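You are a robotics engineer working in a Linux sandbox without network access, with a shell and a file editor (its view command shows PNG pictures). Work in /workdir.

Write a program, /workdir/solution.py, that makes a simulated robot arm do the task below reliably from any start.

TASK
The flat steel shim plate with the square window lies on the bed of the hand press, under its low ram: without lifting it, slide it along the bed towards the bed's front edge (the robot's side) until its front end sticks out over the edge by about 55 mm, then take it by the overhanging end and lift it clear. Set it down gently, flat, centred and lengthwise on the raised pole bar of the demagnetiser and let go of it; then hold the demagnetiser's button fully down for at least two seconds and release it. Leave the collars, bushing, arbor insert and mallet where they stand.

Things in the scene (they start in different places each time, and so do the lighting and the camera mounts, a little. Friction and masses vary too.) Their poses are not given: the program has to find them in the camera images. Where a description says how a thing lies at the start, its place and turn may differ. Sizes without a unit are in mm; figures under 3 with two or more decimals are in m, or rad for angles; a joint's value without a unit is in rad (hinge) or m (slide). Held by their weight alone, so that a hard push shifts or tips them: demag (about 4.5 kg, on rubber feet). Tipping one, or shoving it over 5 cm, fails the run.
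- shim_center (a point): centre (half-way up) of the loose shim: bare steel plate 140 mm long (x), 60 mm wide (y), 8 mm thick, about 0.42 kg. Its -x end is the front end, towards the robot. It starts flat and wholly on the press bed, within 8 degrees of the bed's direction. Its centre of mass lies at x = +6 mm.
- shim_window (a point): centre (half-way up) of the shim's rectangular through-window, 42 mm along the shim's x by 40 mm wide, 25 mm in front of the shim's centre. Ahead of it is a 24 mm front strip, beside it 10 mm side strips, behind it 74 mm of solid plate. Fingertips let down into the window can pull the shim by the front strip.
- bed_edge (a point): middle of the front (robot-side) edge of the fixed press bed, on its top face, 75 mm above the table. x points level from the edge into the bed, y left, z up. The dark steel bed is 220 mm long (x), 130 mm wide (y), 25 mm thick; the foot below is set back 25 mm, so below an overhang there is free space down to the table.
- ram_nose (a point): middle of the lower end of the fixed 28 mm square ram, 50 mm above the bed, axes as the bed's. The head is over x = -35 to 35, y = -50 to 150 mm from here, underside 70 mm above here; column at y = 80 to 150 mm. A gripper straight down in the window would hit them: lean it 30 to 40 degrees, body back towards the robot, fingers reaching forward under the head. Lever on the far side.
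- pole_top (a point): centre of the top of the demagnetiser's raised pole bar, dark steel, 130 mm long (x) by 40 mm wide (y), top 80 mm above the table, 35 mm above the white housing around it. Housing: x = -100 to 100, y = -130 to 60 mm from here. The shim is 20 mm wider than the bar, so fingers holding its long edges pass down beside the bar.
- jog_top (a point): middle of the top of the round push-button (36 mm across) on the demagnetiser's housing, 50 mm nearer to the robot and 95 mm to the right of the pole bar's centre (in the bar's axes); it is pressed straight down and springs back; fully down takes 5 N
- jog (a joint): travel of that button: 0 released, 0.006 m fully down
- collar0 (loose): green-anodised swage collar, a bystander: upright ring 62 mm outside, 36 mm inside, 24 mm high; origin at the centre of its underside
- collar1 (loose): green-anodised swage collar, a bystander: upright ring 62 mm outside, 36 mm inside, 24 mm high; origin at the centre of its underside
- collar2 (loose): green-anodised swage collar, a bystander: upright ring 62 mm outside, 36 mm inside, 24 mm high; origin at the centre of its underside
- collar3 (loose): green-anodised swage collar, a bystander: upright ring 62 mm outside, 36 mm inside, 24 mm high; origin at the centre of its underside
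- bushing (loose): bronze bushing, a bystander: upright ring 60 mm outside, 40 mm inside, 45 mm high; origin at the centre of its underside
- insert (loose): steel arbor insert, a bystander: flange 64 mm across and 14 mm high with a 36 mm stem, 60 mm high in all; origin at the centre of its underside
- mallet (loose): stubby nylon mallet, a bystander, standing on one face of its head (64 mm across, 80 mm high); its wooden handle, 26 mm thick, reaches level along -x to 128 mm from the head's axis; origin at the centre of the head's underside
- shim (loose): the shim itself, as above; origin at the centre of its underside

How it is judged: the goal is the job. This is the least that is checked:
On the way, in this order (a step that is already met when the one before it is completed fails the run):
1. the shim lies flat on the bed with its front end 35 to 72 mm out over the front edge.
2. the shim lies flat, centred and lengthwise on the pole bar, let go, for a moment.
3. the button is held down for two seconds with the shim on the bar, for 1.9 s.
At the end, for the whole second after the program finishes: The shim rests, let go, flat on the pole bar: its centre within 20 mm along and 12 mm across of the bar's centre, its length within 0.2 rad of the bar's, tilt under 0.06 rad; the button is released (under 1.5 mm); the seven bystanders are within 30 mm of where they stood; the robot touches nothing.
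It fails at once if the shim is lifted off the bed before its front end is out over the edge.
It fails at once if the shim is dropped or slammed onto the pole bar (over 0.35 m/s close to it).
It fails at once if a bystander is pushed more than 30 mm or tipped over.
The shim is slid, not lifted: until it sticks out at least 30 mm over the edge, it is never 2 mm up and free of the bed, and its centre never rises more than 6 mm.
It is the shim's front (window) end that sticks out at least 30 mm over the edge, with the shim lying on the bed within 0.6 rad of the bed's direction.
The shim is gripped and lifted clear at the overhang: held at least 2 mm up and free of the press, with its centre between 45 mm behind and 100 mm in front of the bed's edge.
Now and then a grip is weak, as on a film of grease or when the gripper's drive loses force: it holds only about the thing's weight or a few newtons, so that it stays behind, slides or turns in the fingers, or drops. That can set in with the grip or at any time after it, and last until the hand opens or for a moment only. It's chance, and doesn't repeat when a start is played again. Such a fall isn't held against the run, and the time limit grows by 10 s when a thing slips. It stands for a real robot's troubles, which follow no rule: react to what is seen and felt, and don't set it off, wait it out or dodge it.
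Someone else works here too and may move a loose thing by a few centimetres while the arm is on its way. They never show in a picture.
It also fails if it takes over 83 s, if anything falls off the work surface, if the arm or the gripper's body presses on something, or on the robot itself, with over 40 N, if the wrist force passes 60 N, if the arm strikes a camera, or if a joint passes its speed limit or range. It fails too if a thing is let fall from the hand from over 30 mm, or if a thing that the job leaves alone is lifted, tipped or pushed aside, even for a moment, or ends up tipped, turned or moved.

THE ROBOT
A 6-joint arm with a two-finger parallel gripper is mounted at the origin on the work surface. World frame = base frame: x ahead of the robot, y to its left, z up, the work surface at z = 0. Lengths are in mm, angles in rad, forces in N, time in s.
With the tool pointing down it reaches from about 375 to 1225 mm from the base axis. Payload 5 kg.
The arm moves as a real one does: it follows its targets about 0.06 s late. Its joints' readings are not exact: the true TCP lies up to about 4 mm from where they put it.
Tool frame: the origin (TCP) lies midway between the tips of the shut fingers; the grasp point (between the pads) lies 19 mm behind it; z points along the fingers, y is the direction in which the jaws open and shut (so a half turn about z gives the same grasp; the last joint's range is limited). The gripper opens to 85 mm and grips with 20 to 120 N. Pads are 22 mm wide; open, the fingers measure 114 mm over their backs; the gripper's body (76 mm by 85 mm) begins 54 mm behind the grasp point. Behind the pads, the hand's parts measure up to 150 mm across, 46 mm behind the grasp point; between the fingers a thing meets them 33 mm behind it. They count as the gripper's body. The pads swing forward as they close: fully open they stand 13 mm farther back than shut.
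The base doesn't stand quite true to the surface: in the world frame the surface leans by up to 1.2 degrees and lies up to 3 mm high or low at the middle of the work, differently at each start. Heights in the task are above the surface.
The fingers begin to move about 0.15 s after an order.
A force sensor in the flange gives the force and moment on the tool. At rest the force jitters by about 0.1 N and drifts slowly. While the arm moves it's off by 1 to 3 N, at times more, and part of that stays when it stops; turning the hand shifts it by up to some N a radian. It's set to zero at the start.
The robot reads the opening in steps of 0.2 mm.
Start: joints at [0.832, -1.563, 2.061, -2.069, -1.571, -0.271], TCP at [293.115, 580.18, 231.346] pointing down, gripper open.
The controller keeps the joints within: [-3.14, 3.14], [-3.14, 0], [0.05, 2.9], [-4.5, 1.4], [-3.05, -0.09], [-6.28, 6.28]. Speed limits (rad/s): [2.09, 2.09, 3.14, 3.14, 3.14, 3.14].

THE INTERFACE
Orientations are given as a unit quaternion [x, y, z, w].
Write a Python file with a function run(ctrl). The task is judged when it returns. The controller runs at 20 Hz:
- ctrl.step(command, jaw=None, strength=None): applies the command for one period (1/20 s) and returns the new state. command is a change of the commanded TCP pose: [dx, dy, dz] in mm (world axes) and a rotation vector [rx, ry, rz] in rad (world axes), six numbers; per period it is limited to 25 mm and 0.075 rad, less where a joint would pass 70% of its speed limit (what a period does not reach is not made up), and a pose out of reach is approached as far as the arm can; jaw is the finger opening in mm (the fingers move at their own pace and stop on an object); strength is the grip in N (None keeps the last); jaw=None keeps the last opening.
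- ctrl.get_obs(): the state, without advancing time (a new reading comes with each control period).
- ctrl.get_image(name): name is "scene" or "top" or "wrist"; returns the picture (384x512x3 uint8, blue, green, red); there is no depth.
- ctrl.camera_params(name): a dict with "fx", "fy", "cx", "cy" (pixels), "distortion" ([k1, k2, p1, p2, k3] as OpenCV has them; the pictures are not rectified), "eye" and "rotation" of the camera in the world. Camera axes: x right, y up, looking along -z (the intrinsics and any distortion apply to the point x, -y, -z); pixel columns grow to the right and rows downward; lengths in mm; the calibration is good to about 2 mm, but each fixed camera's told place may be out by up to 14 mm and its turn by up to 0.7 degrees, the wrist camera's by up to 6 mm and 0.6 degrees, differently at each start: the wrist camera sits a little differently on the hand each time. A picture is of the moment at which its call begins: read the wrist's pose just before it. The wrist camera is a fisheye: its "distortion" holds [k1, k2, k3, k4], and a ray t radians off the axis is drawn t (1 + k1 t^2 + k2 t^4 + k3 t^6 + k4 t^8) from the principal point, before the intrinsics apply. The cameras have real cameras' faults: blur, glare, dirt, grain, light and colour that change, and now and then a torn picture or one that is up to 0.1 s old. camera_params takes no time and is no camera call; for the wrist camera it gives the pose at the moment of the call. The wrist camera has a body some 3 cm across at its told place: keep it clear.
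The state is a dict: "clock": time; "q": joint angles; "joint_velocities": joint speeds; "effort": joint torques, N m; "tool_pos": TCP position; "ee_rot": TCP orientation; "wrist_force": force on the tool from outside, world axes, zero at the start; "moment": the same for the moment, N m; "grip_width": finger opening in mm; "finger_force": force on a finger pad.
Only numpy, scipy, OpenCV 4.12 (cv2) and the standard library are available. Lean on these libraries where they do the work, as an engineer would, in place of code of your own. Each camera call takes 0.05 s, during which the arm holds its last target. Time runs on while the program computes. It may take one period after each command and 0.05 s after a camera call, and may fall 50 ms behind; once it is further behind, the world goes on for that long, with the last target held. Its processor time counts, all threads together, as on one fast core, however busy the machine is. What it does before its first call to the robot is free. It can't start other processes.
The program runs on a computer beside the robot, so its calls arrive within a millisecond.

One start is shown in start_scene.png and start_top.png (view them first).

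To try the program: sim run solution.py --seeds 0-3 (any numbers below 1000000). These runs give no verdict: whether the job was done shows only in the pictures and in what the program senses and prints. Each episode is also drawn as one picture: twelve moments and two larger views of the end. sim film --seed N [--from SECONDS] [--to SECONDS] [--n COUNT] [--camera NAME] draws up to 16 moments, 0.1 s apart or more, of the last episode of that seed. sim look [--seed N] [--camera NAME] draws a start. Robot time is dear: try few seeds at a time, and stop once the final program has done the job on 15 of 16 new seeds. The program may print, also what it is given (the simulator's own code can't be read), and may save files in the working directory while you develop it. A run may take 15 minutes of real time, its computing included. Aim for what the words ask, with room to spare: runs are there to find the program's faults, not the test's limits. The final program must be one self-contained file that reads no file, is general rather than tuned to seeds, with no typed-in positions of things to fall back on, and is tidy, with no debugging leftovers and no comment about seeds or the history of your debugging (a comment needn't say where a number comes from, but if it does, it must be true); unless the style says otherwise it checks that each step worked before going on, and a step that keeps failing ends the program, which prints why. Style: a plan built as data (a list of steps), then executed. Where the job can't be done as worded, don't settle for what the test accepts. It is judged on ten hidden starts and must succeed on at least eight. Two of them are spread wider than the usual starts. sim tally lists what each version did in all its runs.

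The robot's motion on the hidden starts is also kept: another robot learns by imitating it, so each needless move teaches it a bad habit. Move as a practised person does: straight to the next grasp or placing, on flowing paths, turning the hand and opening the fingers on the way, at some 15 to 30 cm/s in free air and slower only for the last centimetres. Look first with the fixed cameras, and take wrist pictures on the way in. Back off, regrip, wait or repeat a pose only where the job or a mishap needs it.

View /workdir/start_scene.png

View /workdir/start_top.png

```bash
cd /workdir; ls -la; sim --help; sim run --help; sim look --help; sim film --help; nproc; python3 -c "import cv2,scipy,numpy;print(cv2.__version__,scipy.__version__,numpy.__version__)"
```

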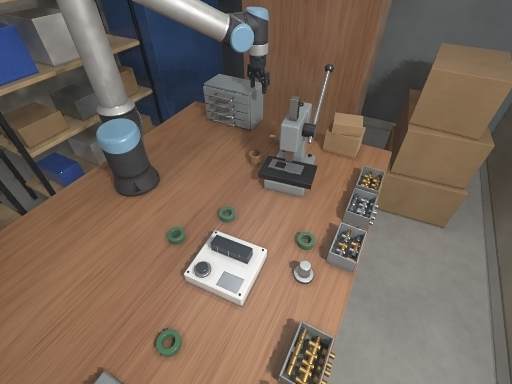

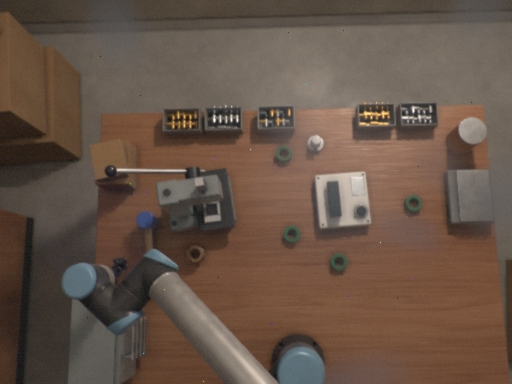

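```text
total 516
drwxr-xr-x  3 agent agent   4096 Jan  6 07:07 .
drwxr-xr-x 23 root  root    4096 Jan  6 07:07 ..
drwxr-xr-x  2 agent agent   4096 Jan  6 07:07 pics
-rw-r--r--  1 agent agent 254657 Jan  1  1970 start_scene.png
-rw-r--r--  1 agent agent 254321 Jan  1  1970 start_top.png
usage: sim [-h] {run,look,film,tally} ...

positional arguments:
  {run,look,film,tally}

options:
  -h, --help            show this help message and exit
usage: sim run [-h] [--seeds SEEDS] [--film] program

positional arguments:
  program

options:
  -h, --help     show this help message and exit
  --seeds SEEDS
  --film
usage: sim look [-h] [--seed SEED] [--camera CAMERA]

options:
  -h, --help       show this help message and exit
  --seed SEED
  --camera CAMERA
usage: sim film [-h] [--seed SEED] [--from START] [--to STOP] [--n N]
                [--camera CAMERA]

options:
  -h, --help       show this help message and exit
  --seed SEED
  --from START
  --to STOP
  --n N
  --camera CAMERA
4
4.12.0 1.16.1 2.3.5
```

```bash
cd /workdir; ls pics; for s in 0 1 2 3; do sim look --seed $s; done; sim look --seed 0 --camera wrist; ls pics; python3 -c "
import cv2
a=cv2.imread('start_scene.png');b=cv2.imread('start_top.png')
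cv2.imwrite('/tmp/a.png',cv2.resize(a[50:320,150:380],None,fx=4,fy=4,interpolation=cv2.INTER_CUBIC))
cv2.imwrite('/tmp/b.png',cv2.resize(b[130:290,90:400],None,fx=4,fy=4,interpolation=cv2.INTER_CUBIC))
"
```

View /tmp/a.png

View /tmp/b.png

```text
picture: /workdir/pics/look_1.png
picture: /workdir/pics/look_2.png
picture: /workdir/pics/look_3.png
picture: /workdir/pics/look_4.png
picture: /workdir/pics/look_5.png
look_1.png
look_2.png
look_3.png
look_4.png
look_5.png
```

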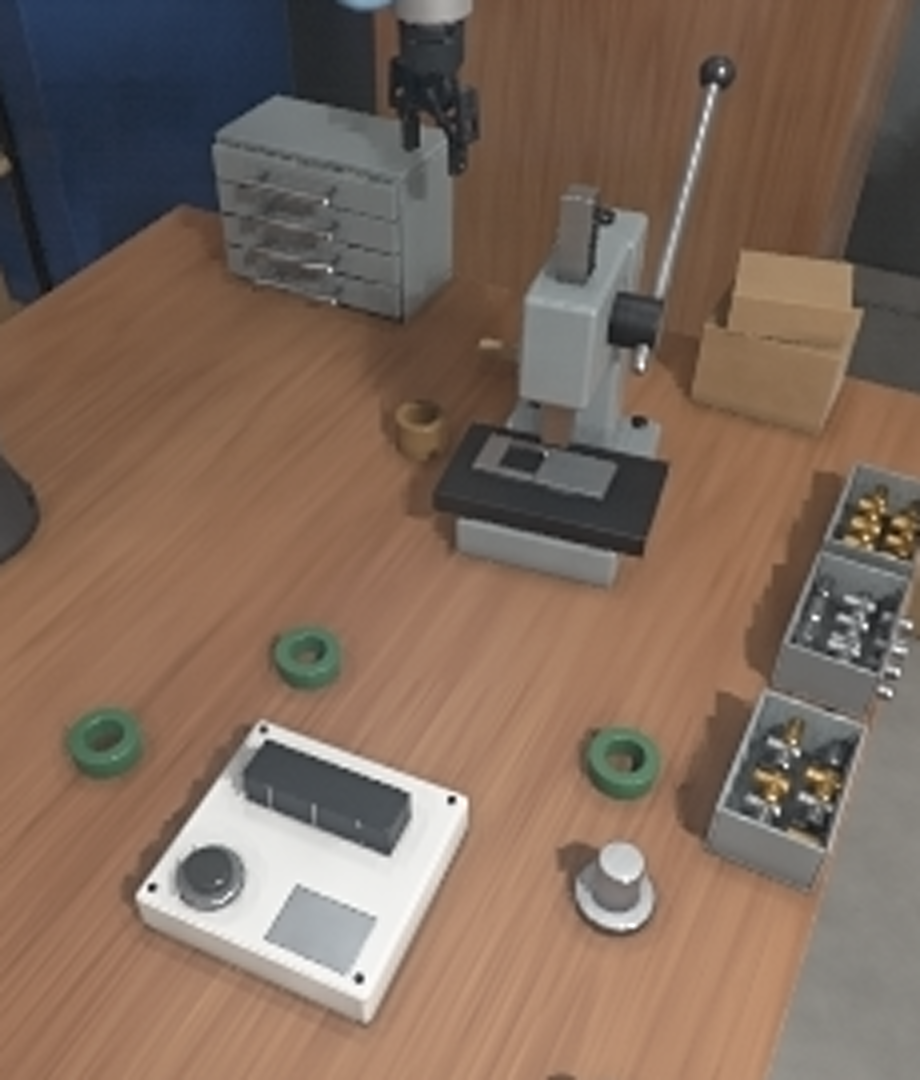

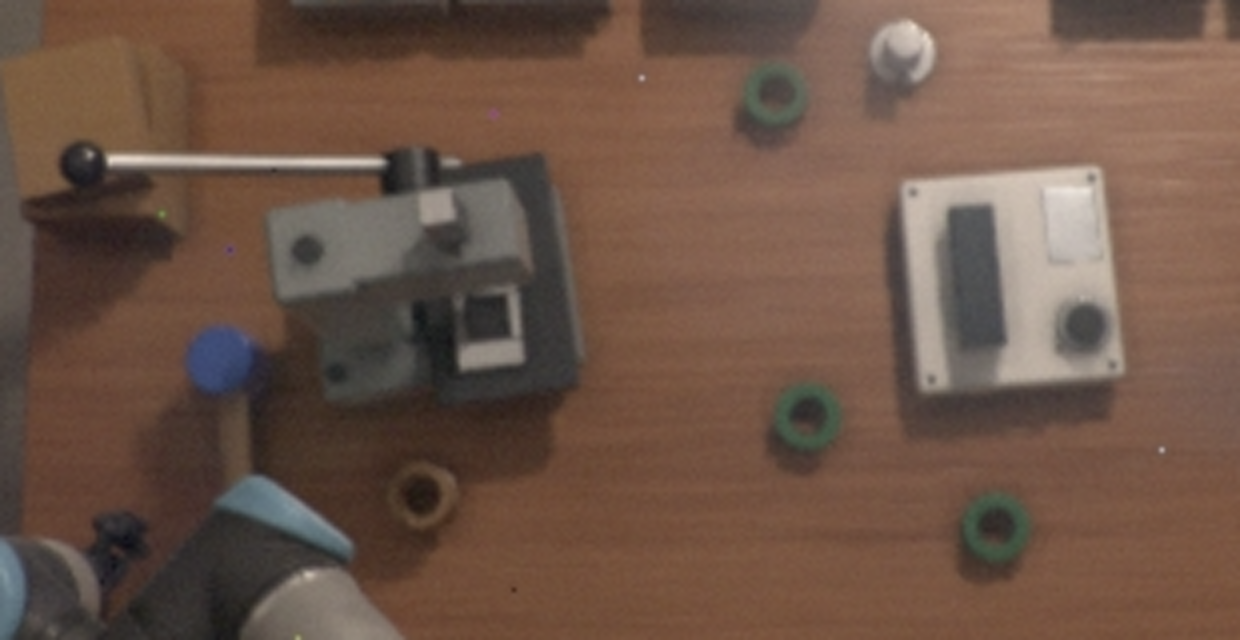

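```bash
cd /workdir; python3 -c "
import cv2,numpy as np
for i in range(1,6): print(cv2.imread(f'pics/look_{i}.png').shape)
"
```

View /workdir/pics/look_1.png

View /workdir/pics/look_5.png

```text
(384, 512, 3)
(384, 512, 3)
(384, 512, 3)
(384, 512, 3)
(384, 512, 3)
```

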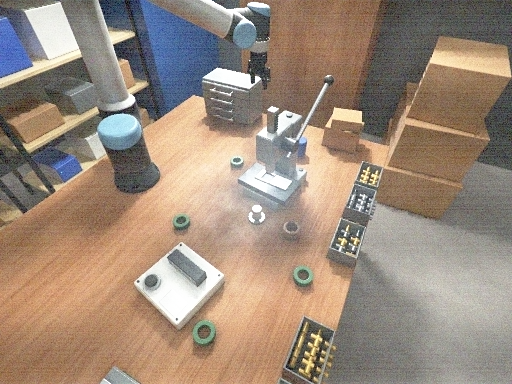

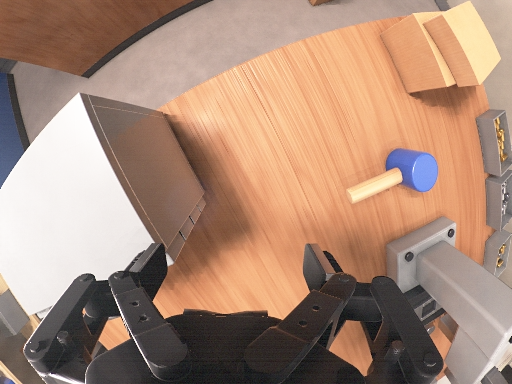

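```bash
mkdir -p /workdir/dev /workdir/data; cd /workdir; cat > dev/cap.py <<'E'
import numpy as np, pickle, os, time
def run(ctrl):
    d={'obs':ctrl.get_obs()}
    for n in ('scene','top','wrist'):
        d[n]=(ctrl.camera_params(n),[ctrl.get_image(n) for _ in range(2 if n!='wrist' else 1)])
    k=len([f for f in os.listdir('/workdir/data') if f.startswith('cap')])
    fn='/workdir/data/cap_%d.pkl'%(int(time.time()*1000))
    pickle.dump(d,open(fn,'wb'))
    print(fn)
    if k==0:
        print(d['obs'])
        for n in ('scene','top','wrist'): print(n,d[n][0])
E
time sim run dev/cap.py --seeds 0-1; ls data; sim tally
```

```text
seed 0: ran (1.55 s)
  peaks (forces smoothed over 0.04 s; joint_speed as a share of its limit): {'wrist_N': 0.04, 'joint_speed': 0.0}
  printed:
    /workdir/data/cap_1799219350535.pkl
seed 1: ran (1.55 s)
  peaks (forces smoothed over 0.04 s; joint_speed as a share of its limit): {'wrist_N': 0.02, 'joint_speed': 0.0}
  printed:
    /workdir/data/cap_1799219350039.pkl
    {'clock': 0.0, 'q': array([ 0.83200025, -1.56329896,  2.06120014, -2.06880139, -1.57080035,
           -0.2709992 ]), 'joint_velocities': array([ 1.09808050e-04,  8.50099534e-05, -5.29985915e-04,  3.22825386e-04,
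            7.42312268e-04,  6.65266271e-04]), 'effort': array([-9.04799551e-01, -4.13071491e+01, -4.17578273e+01, -4.14964144e+00,
           -3.00692039e-02,  4.03548582e-03]), 'tool_pos': array([293.11493309, 580.18078262, 231.34557707]), 'ee_rot': array([ 8.51739676e-01,  5.23965191e-01,  5.04680977e-05, -1.24480975e-05]), 'wrist_force': array([0., 0., 0.]), 'moment': array([0.0070227 , 0.00468153, 0.00264623]), 'finger_force': 0.0, 'grip_width': 85.462}
    scene {'fx': 278.93333333333334, 'fy': 278.93333333333334, 'cx': 255.76666666666668, 'cy': 191.76666666666668, 'distortion': array([0., 0., 0., 0., 0.]), 'eye': array([ 888.12434691, -597.10910587,  787.83359416]), 'rotation': array([0.3934772 , 0.09543751, 0.20806645, 0.89037954])}
    top {'fx': 484.05333333333334, 'fy': 484.05333333333334, 'cx': 268.94, 'cy': 202.91333333333333, 'distortion': array([-0.0024,  0.    ,  0.    ,  0.    ,  0.    ]), 'eye': array([ 271.01246796,   88.44910373, 1835.84057909]), 'rotation': array([-0.05666411,  0.05106043,  0.71224783, -0.69777148])}
    wrist {'fx': 240.1632, 'fy': 240.3296, 'cx': 248.4184, 'cy': 201.7048, 'distortion': array([-0.02291,  0.00038, -0.00085, -0.00023]), 'eye': array([332.00448643, 633.86175667, 373.95486586]), 'rotation': array([-0.12866596,  0.03056118, -0.22986673,  0.96419519])}
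2 run
cap_1799219350039.pkl
cap_1799219350535.pkl
version 1, dev/cap.py: 2 runs, on seeds 0-1; peak wrist force 0 N, highest fall 0 mm, largest shift of a thing to be left alone 0 mm
The program as it stands hasn't run.

real	0m9.644s
user	0m0.044s
sys	0m0.013s
```

```bash
cd /workdir; mv data/cap_1799219350535.pkl data/s0.pkl; mv data/cap_1799219350039.pkl data/s1.pkl
cat > dev/cap.py <<'E'
import numpy as np, pickle, os, time
def run(ctrl):
    d={'obs':ctrl.get_obs()}
    for n in ('scene','top','wrist'):
        d[n]=(ctrl.camera_params(n),[ctrl.get_image(n) for _ in range(2 if n!='wrist' else 1)])
    fn='/workdir/data/cap_%d.pkl'%(int(d['top'][0]['eye'][0]*1e6))
    pickle.dump(d,open(fn,'wb'))
    print(fn)
E
cat > dev/ren.py <<'E'
import sys,re,os
pre=sys.argv[1]
for l in sys.stdin:
    print(l,end='')
    m=re.match(r'seed (\d+):',l)
    if m: s=m.group(1)
    m=re.search(r'(/workdir/data/cap_\S+pkl)',l)
    if m: os.rename(m.group(1),f'/workdir/data/{pre}{s}.pkl')
E
sim run dev/cap.py --seeds 2-23 | python3 dev/ren.py s >/dev/null; ls data; python3 -c "
import cv2,pickle,numpy as np
D=[pickle.load(open(f'data/s{i}.pkl','rb')) for i in range(24)]
for n in ('scene','top'):
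  for k in (0,1):
    cv2.imwrite(f'/tmp/{n}{k}.png',np.vstack([np.hstack([D[k*12+r*4+c][n][1][0] for c in range(4)]) for r in range(3)]))
for d in D: print(d['scene'][0]['eye'].round(),d['top'][0]['eye'].round(),d['wrist'][0]['eye'].round(1),d['scene'][0]['fx'],d['top'][0]['fx'],d['wrist'][0]['fx'])
"
```

View /tmp/scene0.png

View /tmp/top0.png

View /tmp/scene1.png

View /tmp/top1.png

```text
s0.pkl
s1.pkl
s10.pkl
s11.pkl
s12.pkl
s13.pkl
s14.pkl
s15.pkl
s16.pkl
s17.pkl
s18.pkl
s19.pkl
s2.pkl
s20.pkl
s21.pkl
s22.pkl
s23.pkl
s3.pkl
s4.pkl
s5.pkl
s6.pkl
s7.pkl
s8.pkl
s9.pkl
[ 869. -588.  834.] [ 269.   53. 1819.] [332.  633.9 374. ] 278.93333333333334 484.05333333333334 240.1632
[ 888. -597.  788.] [ 271.   88. 1836.] [332.  633.9 374. ] 278.93333333333334 484.05333333333334 240.1632
[ 883. -578.  808.] [ 253.   74. 1844.] [332.  633.9 374. ] 278.93333333333334 484.05333333333334 240.1632
[ 871. -585.  819.] [ 235.   73. 1837.] [332.  633.9 374. ] 278.93333333333334 484.05333333333334 240.1632
[ 894. -554.  826.] [ 265.   79. 1838.] [332.  633.9 374. ] 278.93333333333334 484.05333333333334 240.1632
[ 879. -600.  809.] [ 255.   64. 1820.] [332.  633.9 374. ] 278.93333333333334 484.05333333333334 240.1632
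[ 884. -581.  826.] [ 304.   65. 1835.] [332.  633.9 374. ] 278.93333333333334 484.05333333333334 240.1632
[ 853. -602.  788.] [ 218.   43. 1815.] [332.  633.9 374. ] 278.93333333333334 484.05333333333334 240.1632
[ 912. -574.  792.] [ 289.   92. 1835.] [332.  633.9 374. ] 278.93333333333334 484.05333333333334 240.1632
[ 882. -562.  807.] [ 285.  101. 1843.] [332.  633.9 374. ] 278.93333333333334 484.05333333333334 240.1632
[ 883. -573.  813.] [ 307.   55. 1848.] [332.  633.9 374. ] 278.93333333333334 484.05333333333334 240.1632
[ 856. -555.  822.] [ 233.   88. 1840.] [332.  633.9 374. ] 278.93333333333334 484.05333333333334 240.1632
[ 863. -559.  839.] [ 236.  109. 1822.] [332.  633.9 374. ] 278.93333333333334 484.05333333333334 240.1632
[ 899. -576.  816.] [ 300.   74. 1848.] [332.  633.9 374. ] 278.93333333333334 484.05333333333334 240.1632
[ 878. -577.  821.] [ 258.  104. 1830.] [332.  633.9 374. ] 278.93333333333334 484.05333333333334 240.1632
[ 865. -614.  790.] [ 250.   59. 1839.] [332.  633.9 373.9] 278.93333333333334 484.05333333333334 240.1632
[ 898. -569.  807.] [ 255.   76. 1842.] [332.  633.9 374. ] 278.93333333333334 484.05333333333334 240.1632
[ 882. -598.  813.] [ 270.   70. 1823.] [332.  633.9 374. ] 278.93333333333334 484.05333333333334 240.1632
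[ 869. -575.  802.] [ 237.   60. 1828.] [332.  633.9 374. ] 278.93333333333334 484.05333333333334 240.1632
[ 887. -585.  807.] [ 262.   62. 1827.] [332.  633.8 374. ] 278.93333333333334 484.05333333333334 240.1632
[ 869. -581.  851.] [ 255.  123. 1844.] [332.  633.9 374. ] 278.93333333333334 484.05333333333334 240.1632
[ 882. -591.  843.] [ 309.  117. 1837.] [332.  633.9 374. ] 278.93333333333334 484.05333333333334 240.1632
[ 884. -551.  824.] [ 259.   78. 1815.] [332.  633.9 374. ] 278.93333333333334 484.05333333333334 240.1632
[ 865. -562.  822.] [ 253.  101. 1848.] [332.  633.9 374. ] 278.93333333333334 484.05333333333334 240.1632
```

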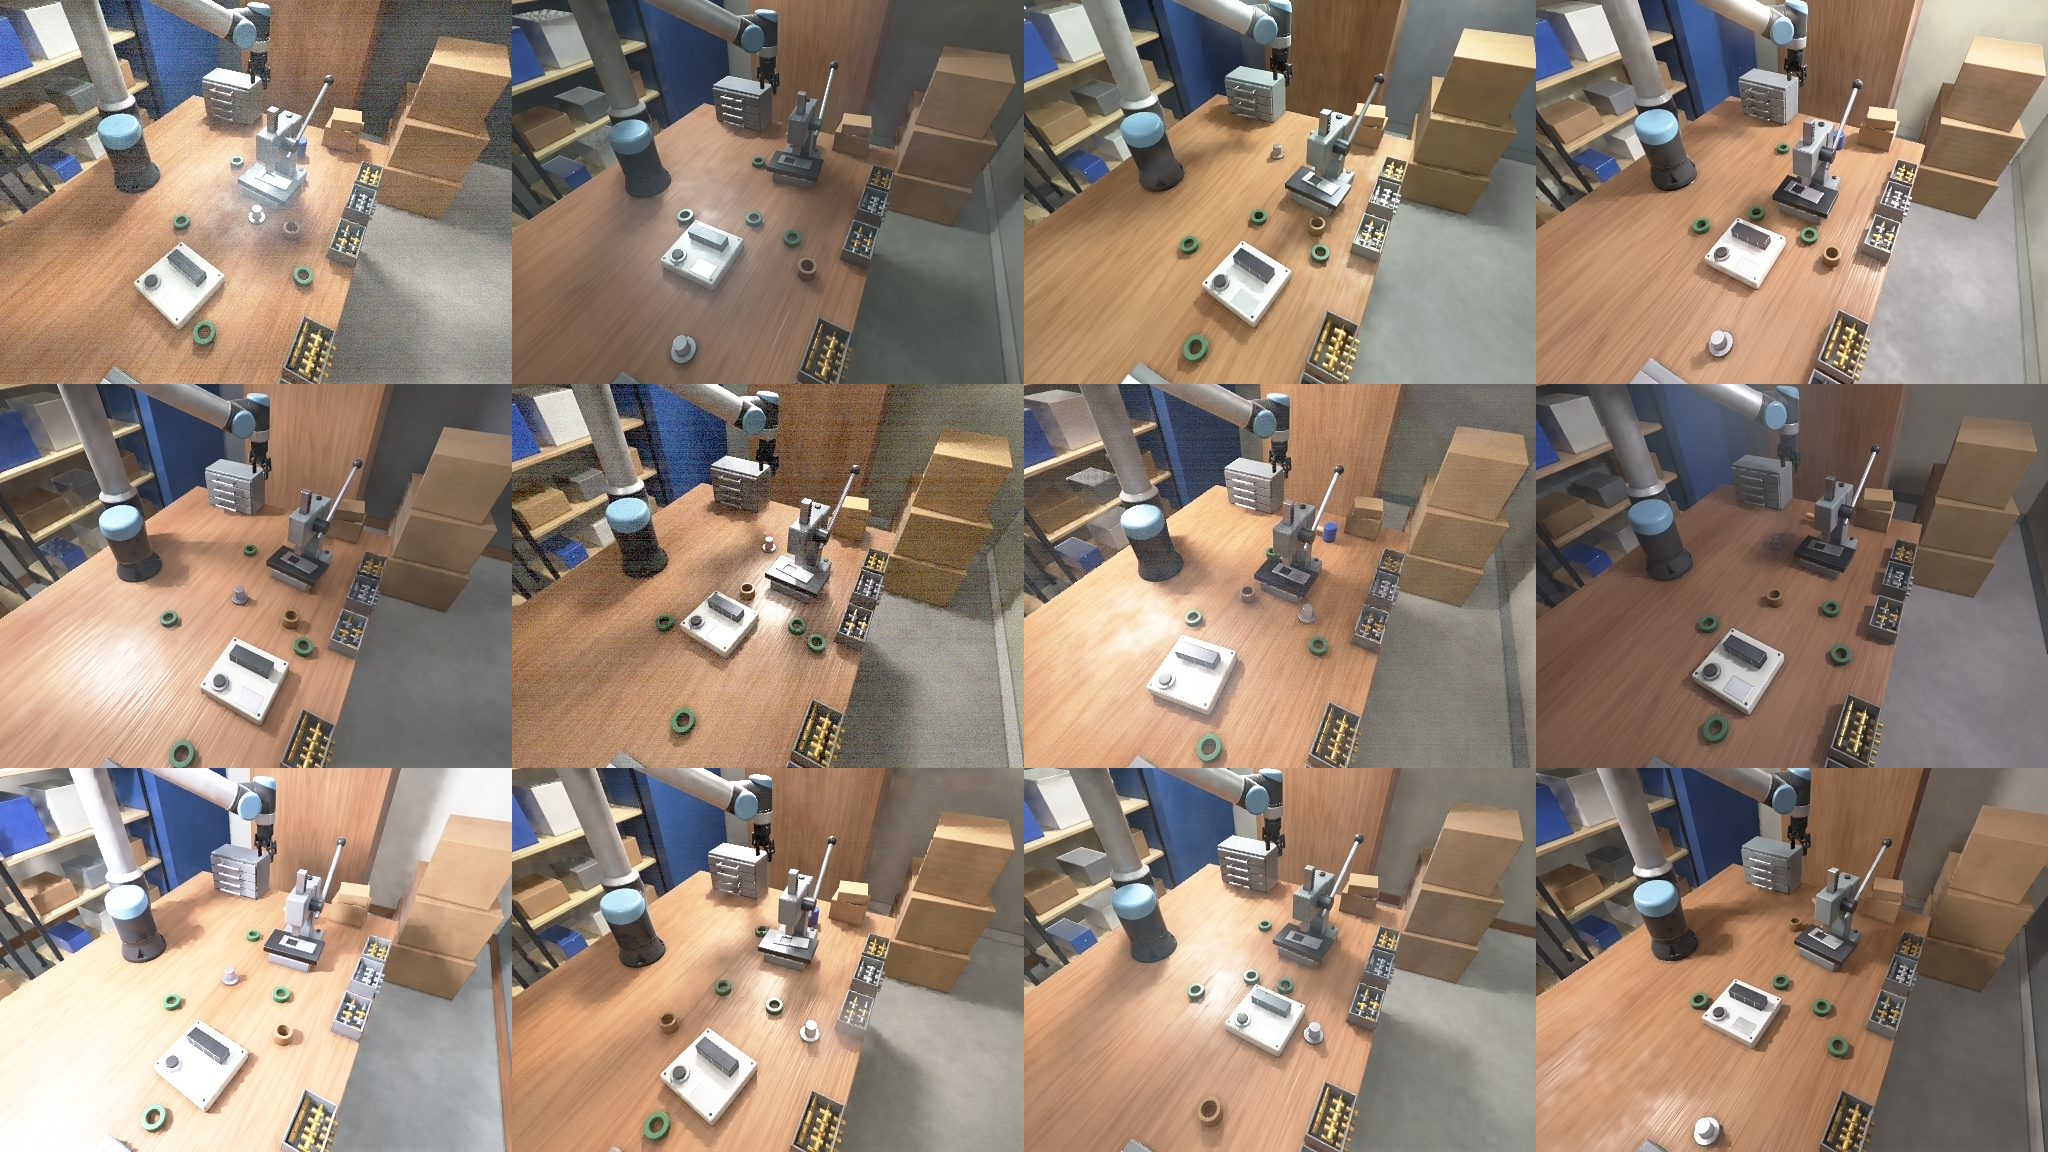

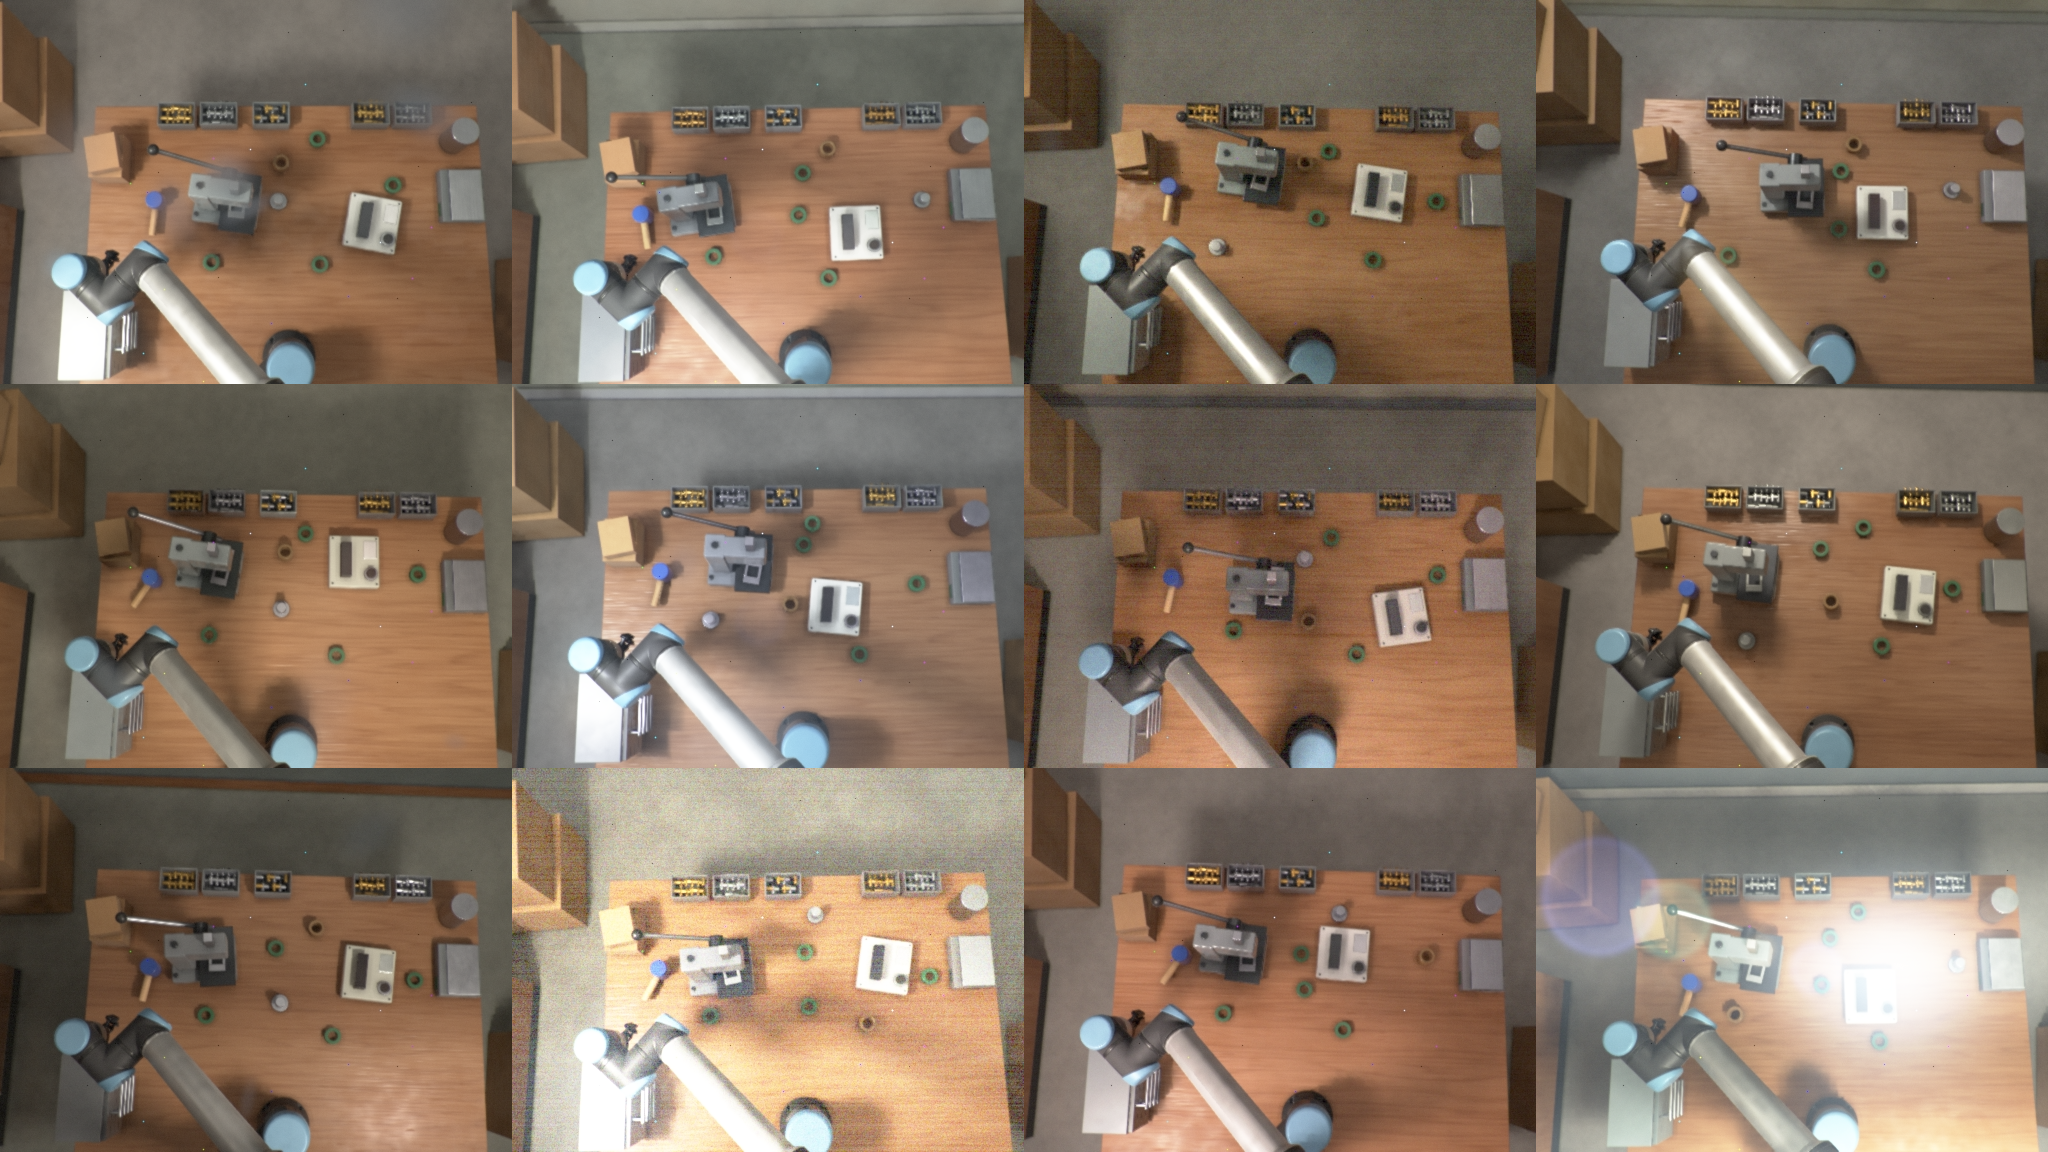

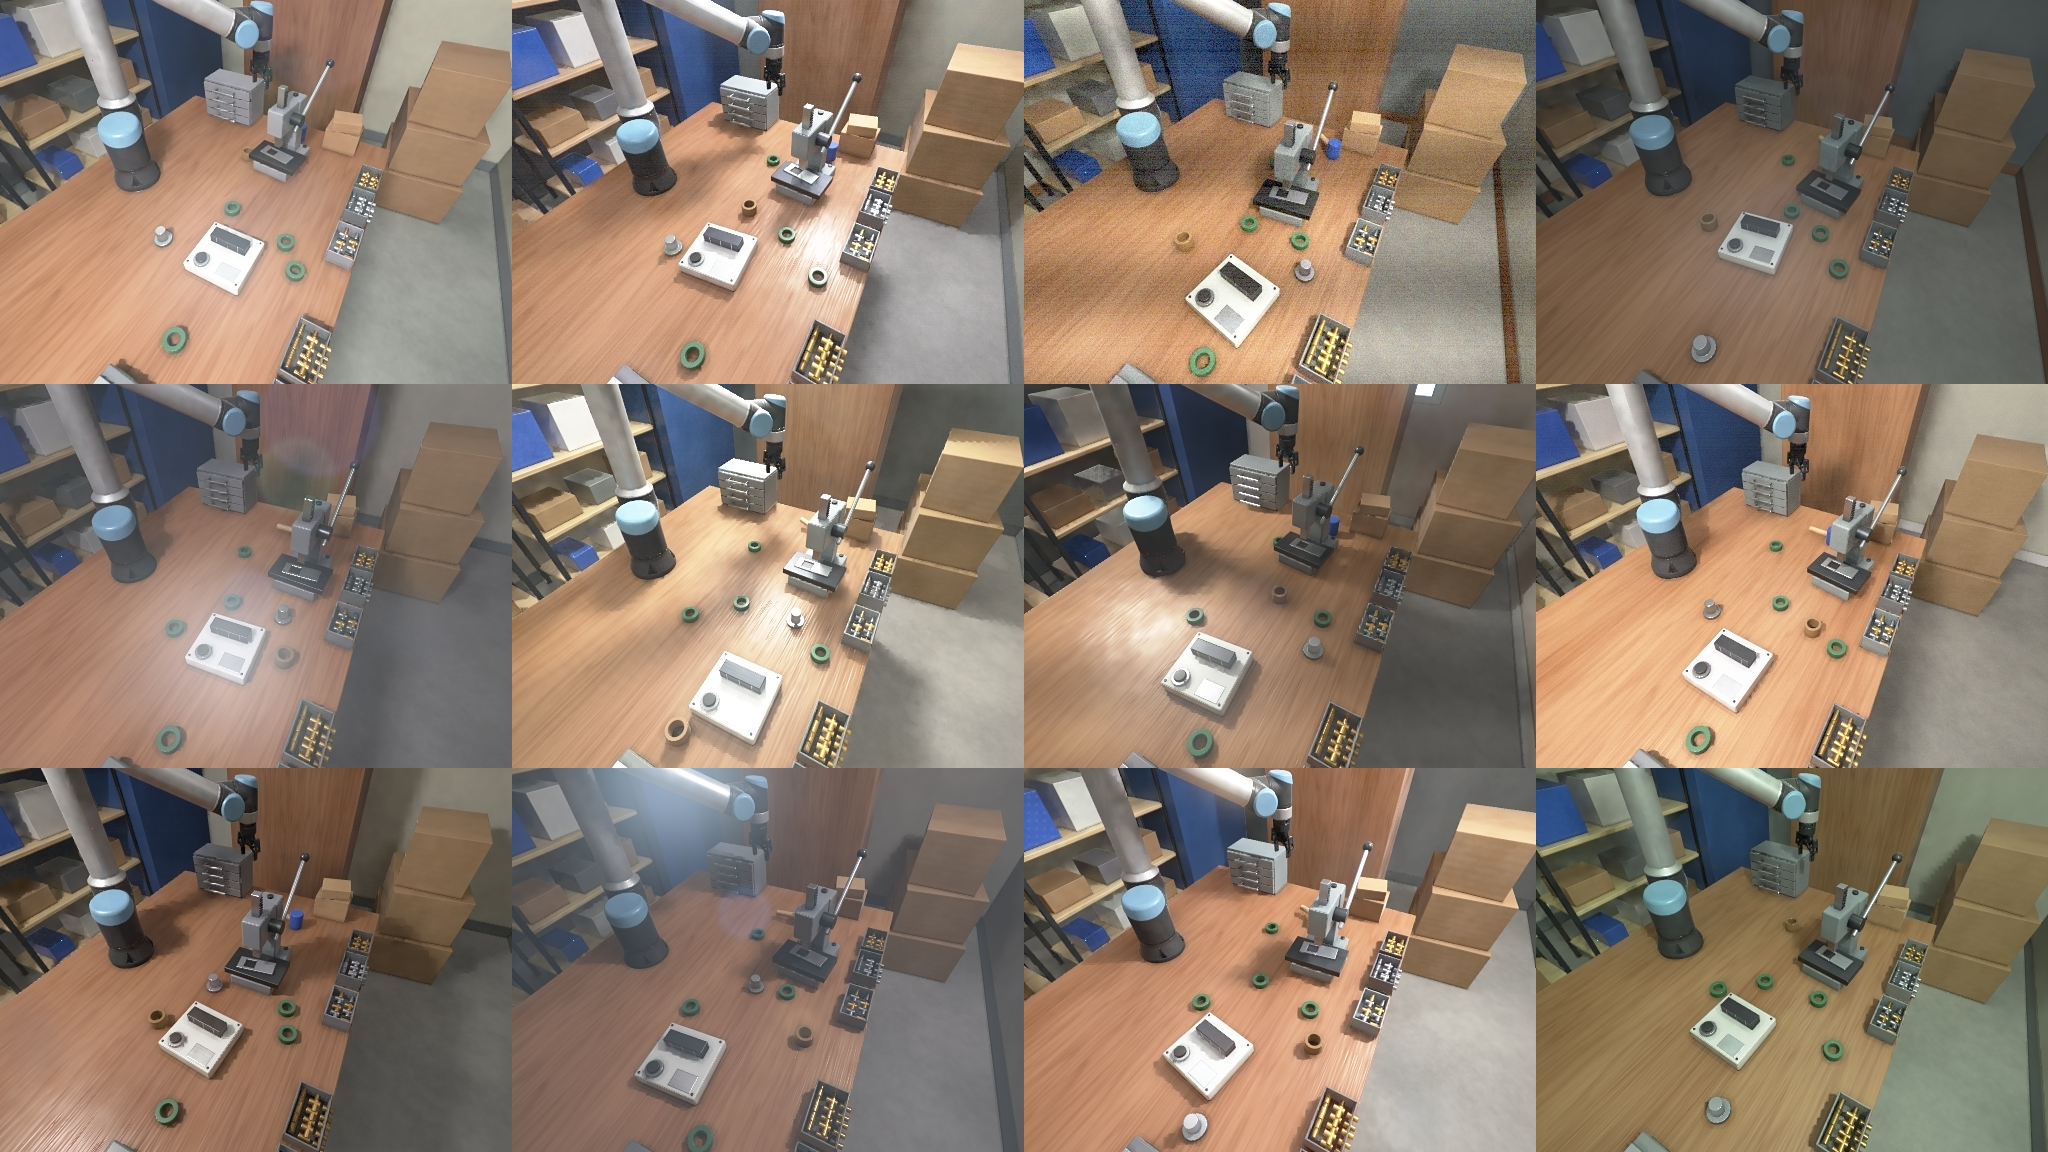

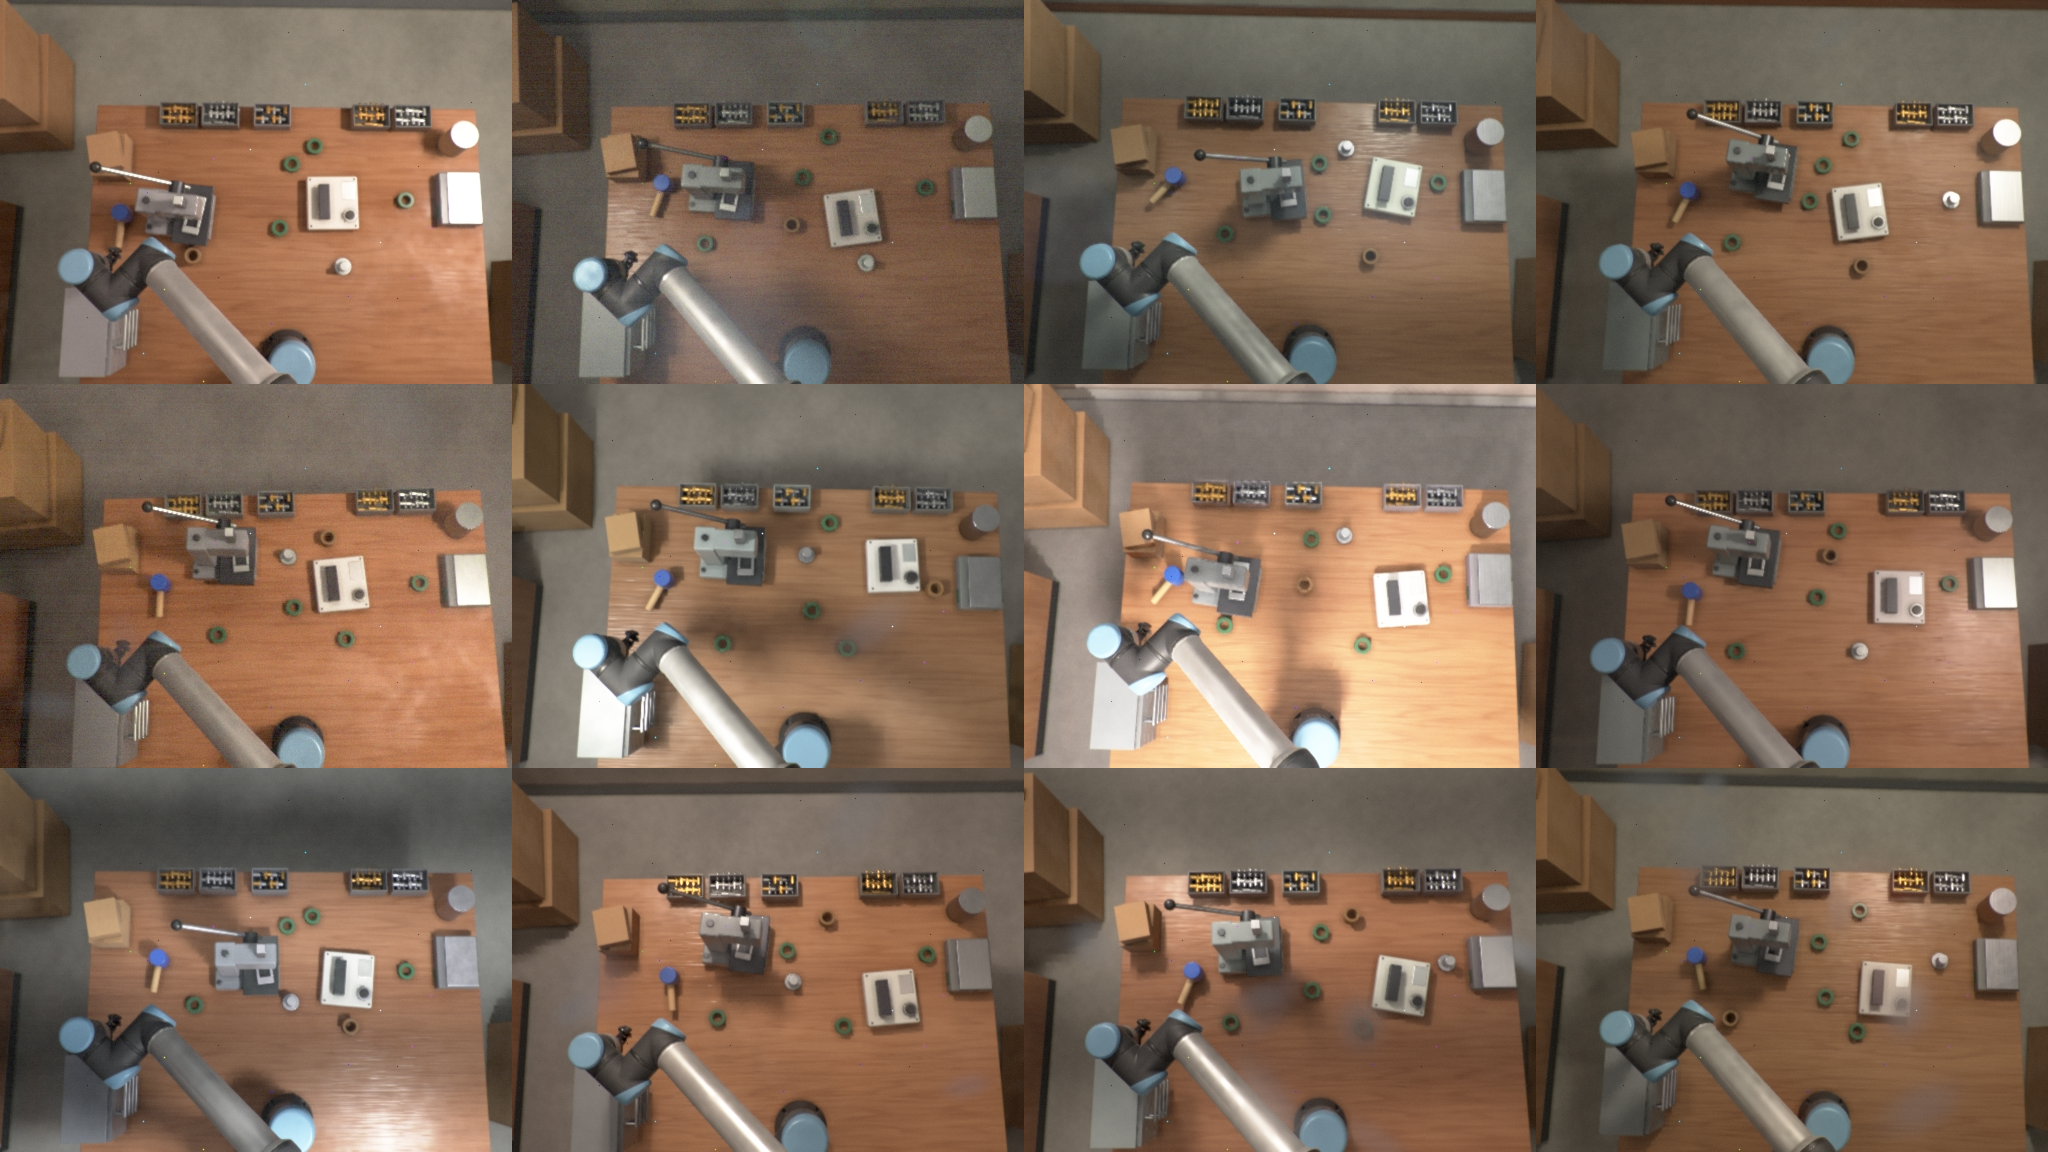

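```bash
cd /workdir; cat > dev/geo0.py <<'E'
import cv2,pickle,numpy as np
from scipy.spatial.transform import Rotation as Ro
D=[pickle.load(open(f'data/s{i}.pkl','rb')) for i in range(24)]
d=D[22]
cv2.imwrite('/tmp/a.png',np.hstack([cv2.resize(d['scene'][1][0][70:230,240:360],None,fx=6,fy=6,interpolation=cv2.INTER_CUBIC),cv2.resize(d['top'][1][0][100:260,140:280],None,fx=6,fy=6,interpolation=cv2.INTER_CUBIC)]))
cv2.imwrite('/tmp/w.png',np.vstack([np.hstack([D[r*4+c]['wrist'][1][0] for c in range(4)]) for r in range(3)]))
o=D[0]['obs'];p=D[0]['wrist'][0]
R=Ro.from_quat(o['ee_rot']);print(R.inv().apply(p['eye']-o['tool_pos']),(R.inv()*Ro.from_quat(p['rotation'])).as_matrix().round(3))
E
python3 dev/geo0.py
```

View /tmp/a.png

View /tmp/w.png

```text
[  65.46558445   10.50949173 -142.59962099] [[-0.     0.965  0.262]
 [ 1.     0.    -0.   ]
 [-0.     0.262 -0.965]]
```

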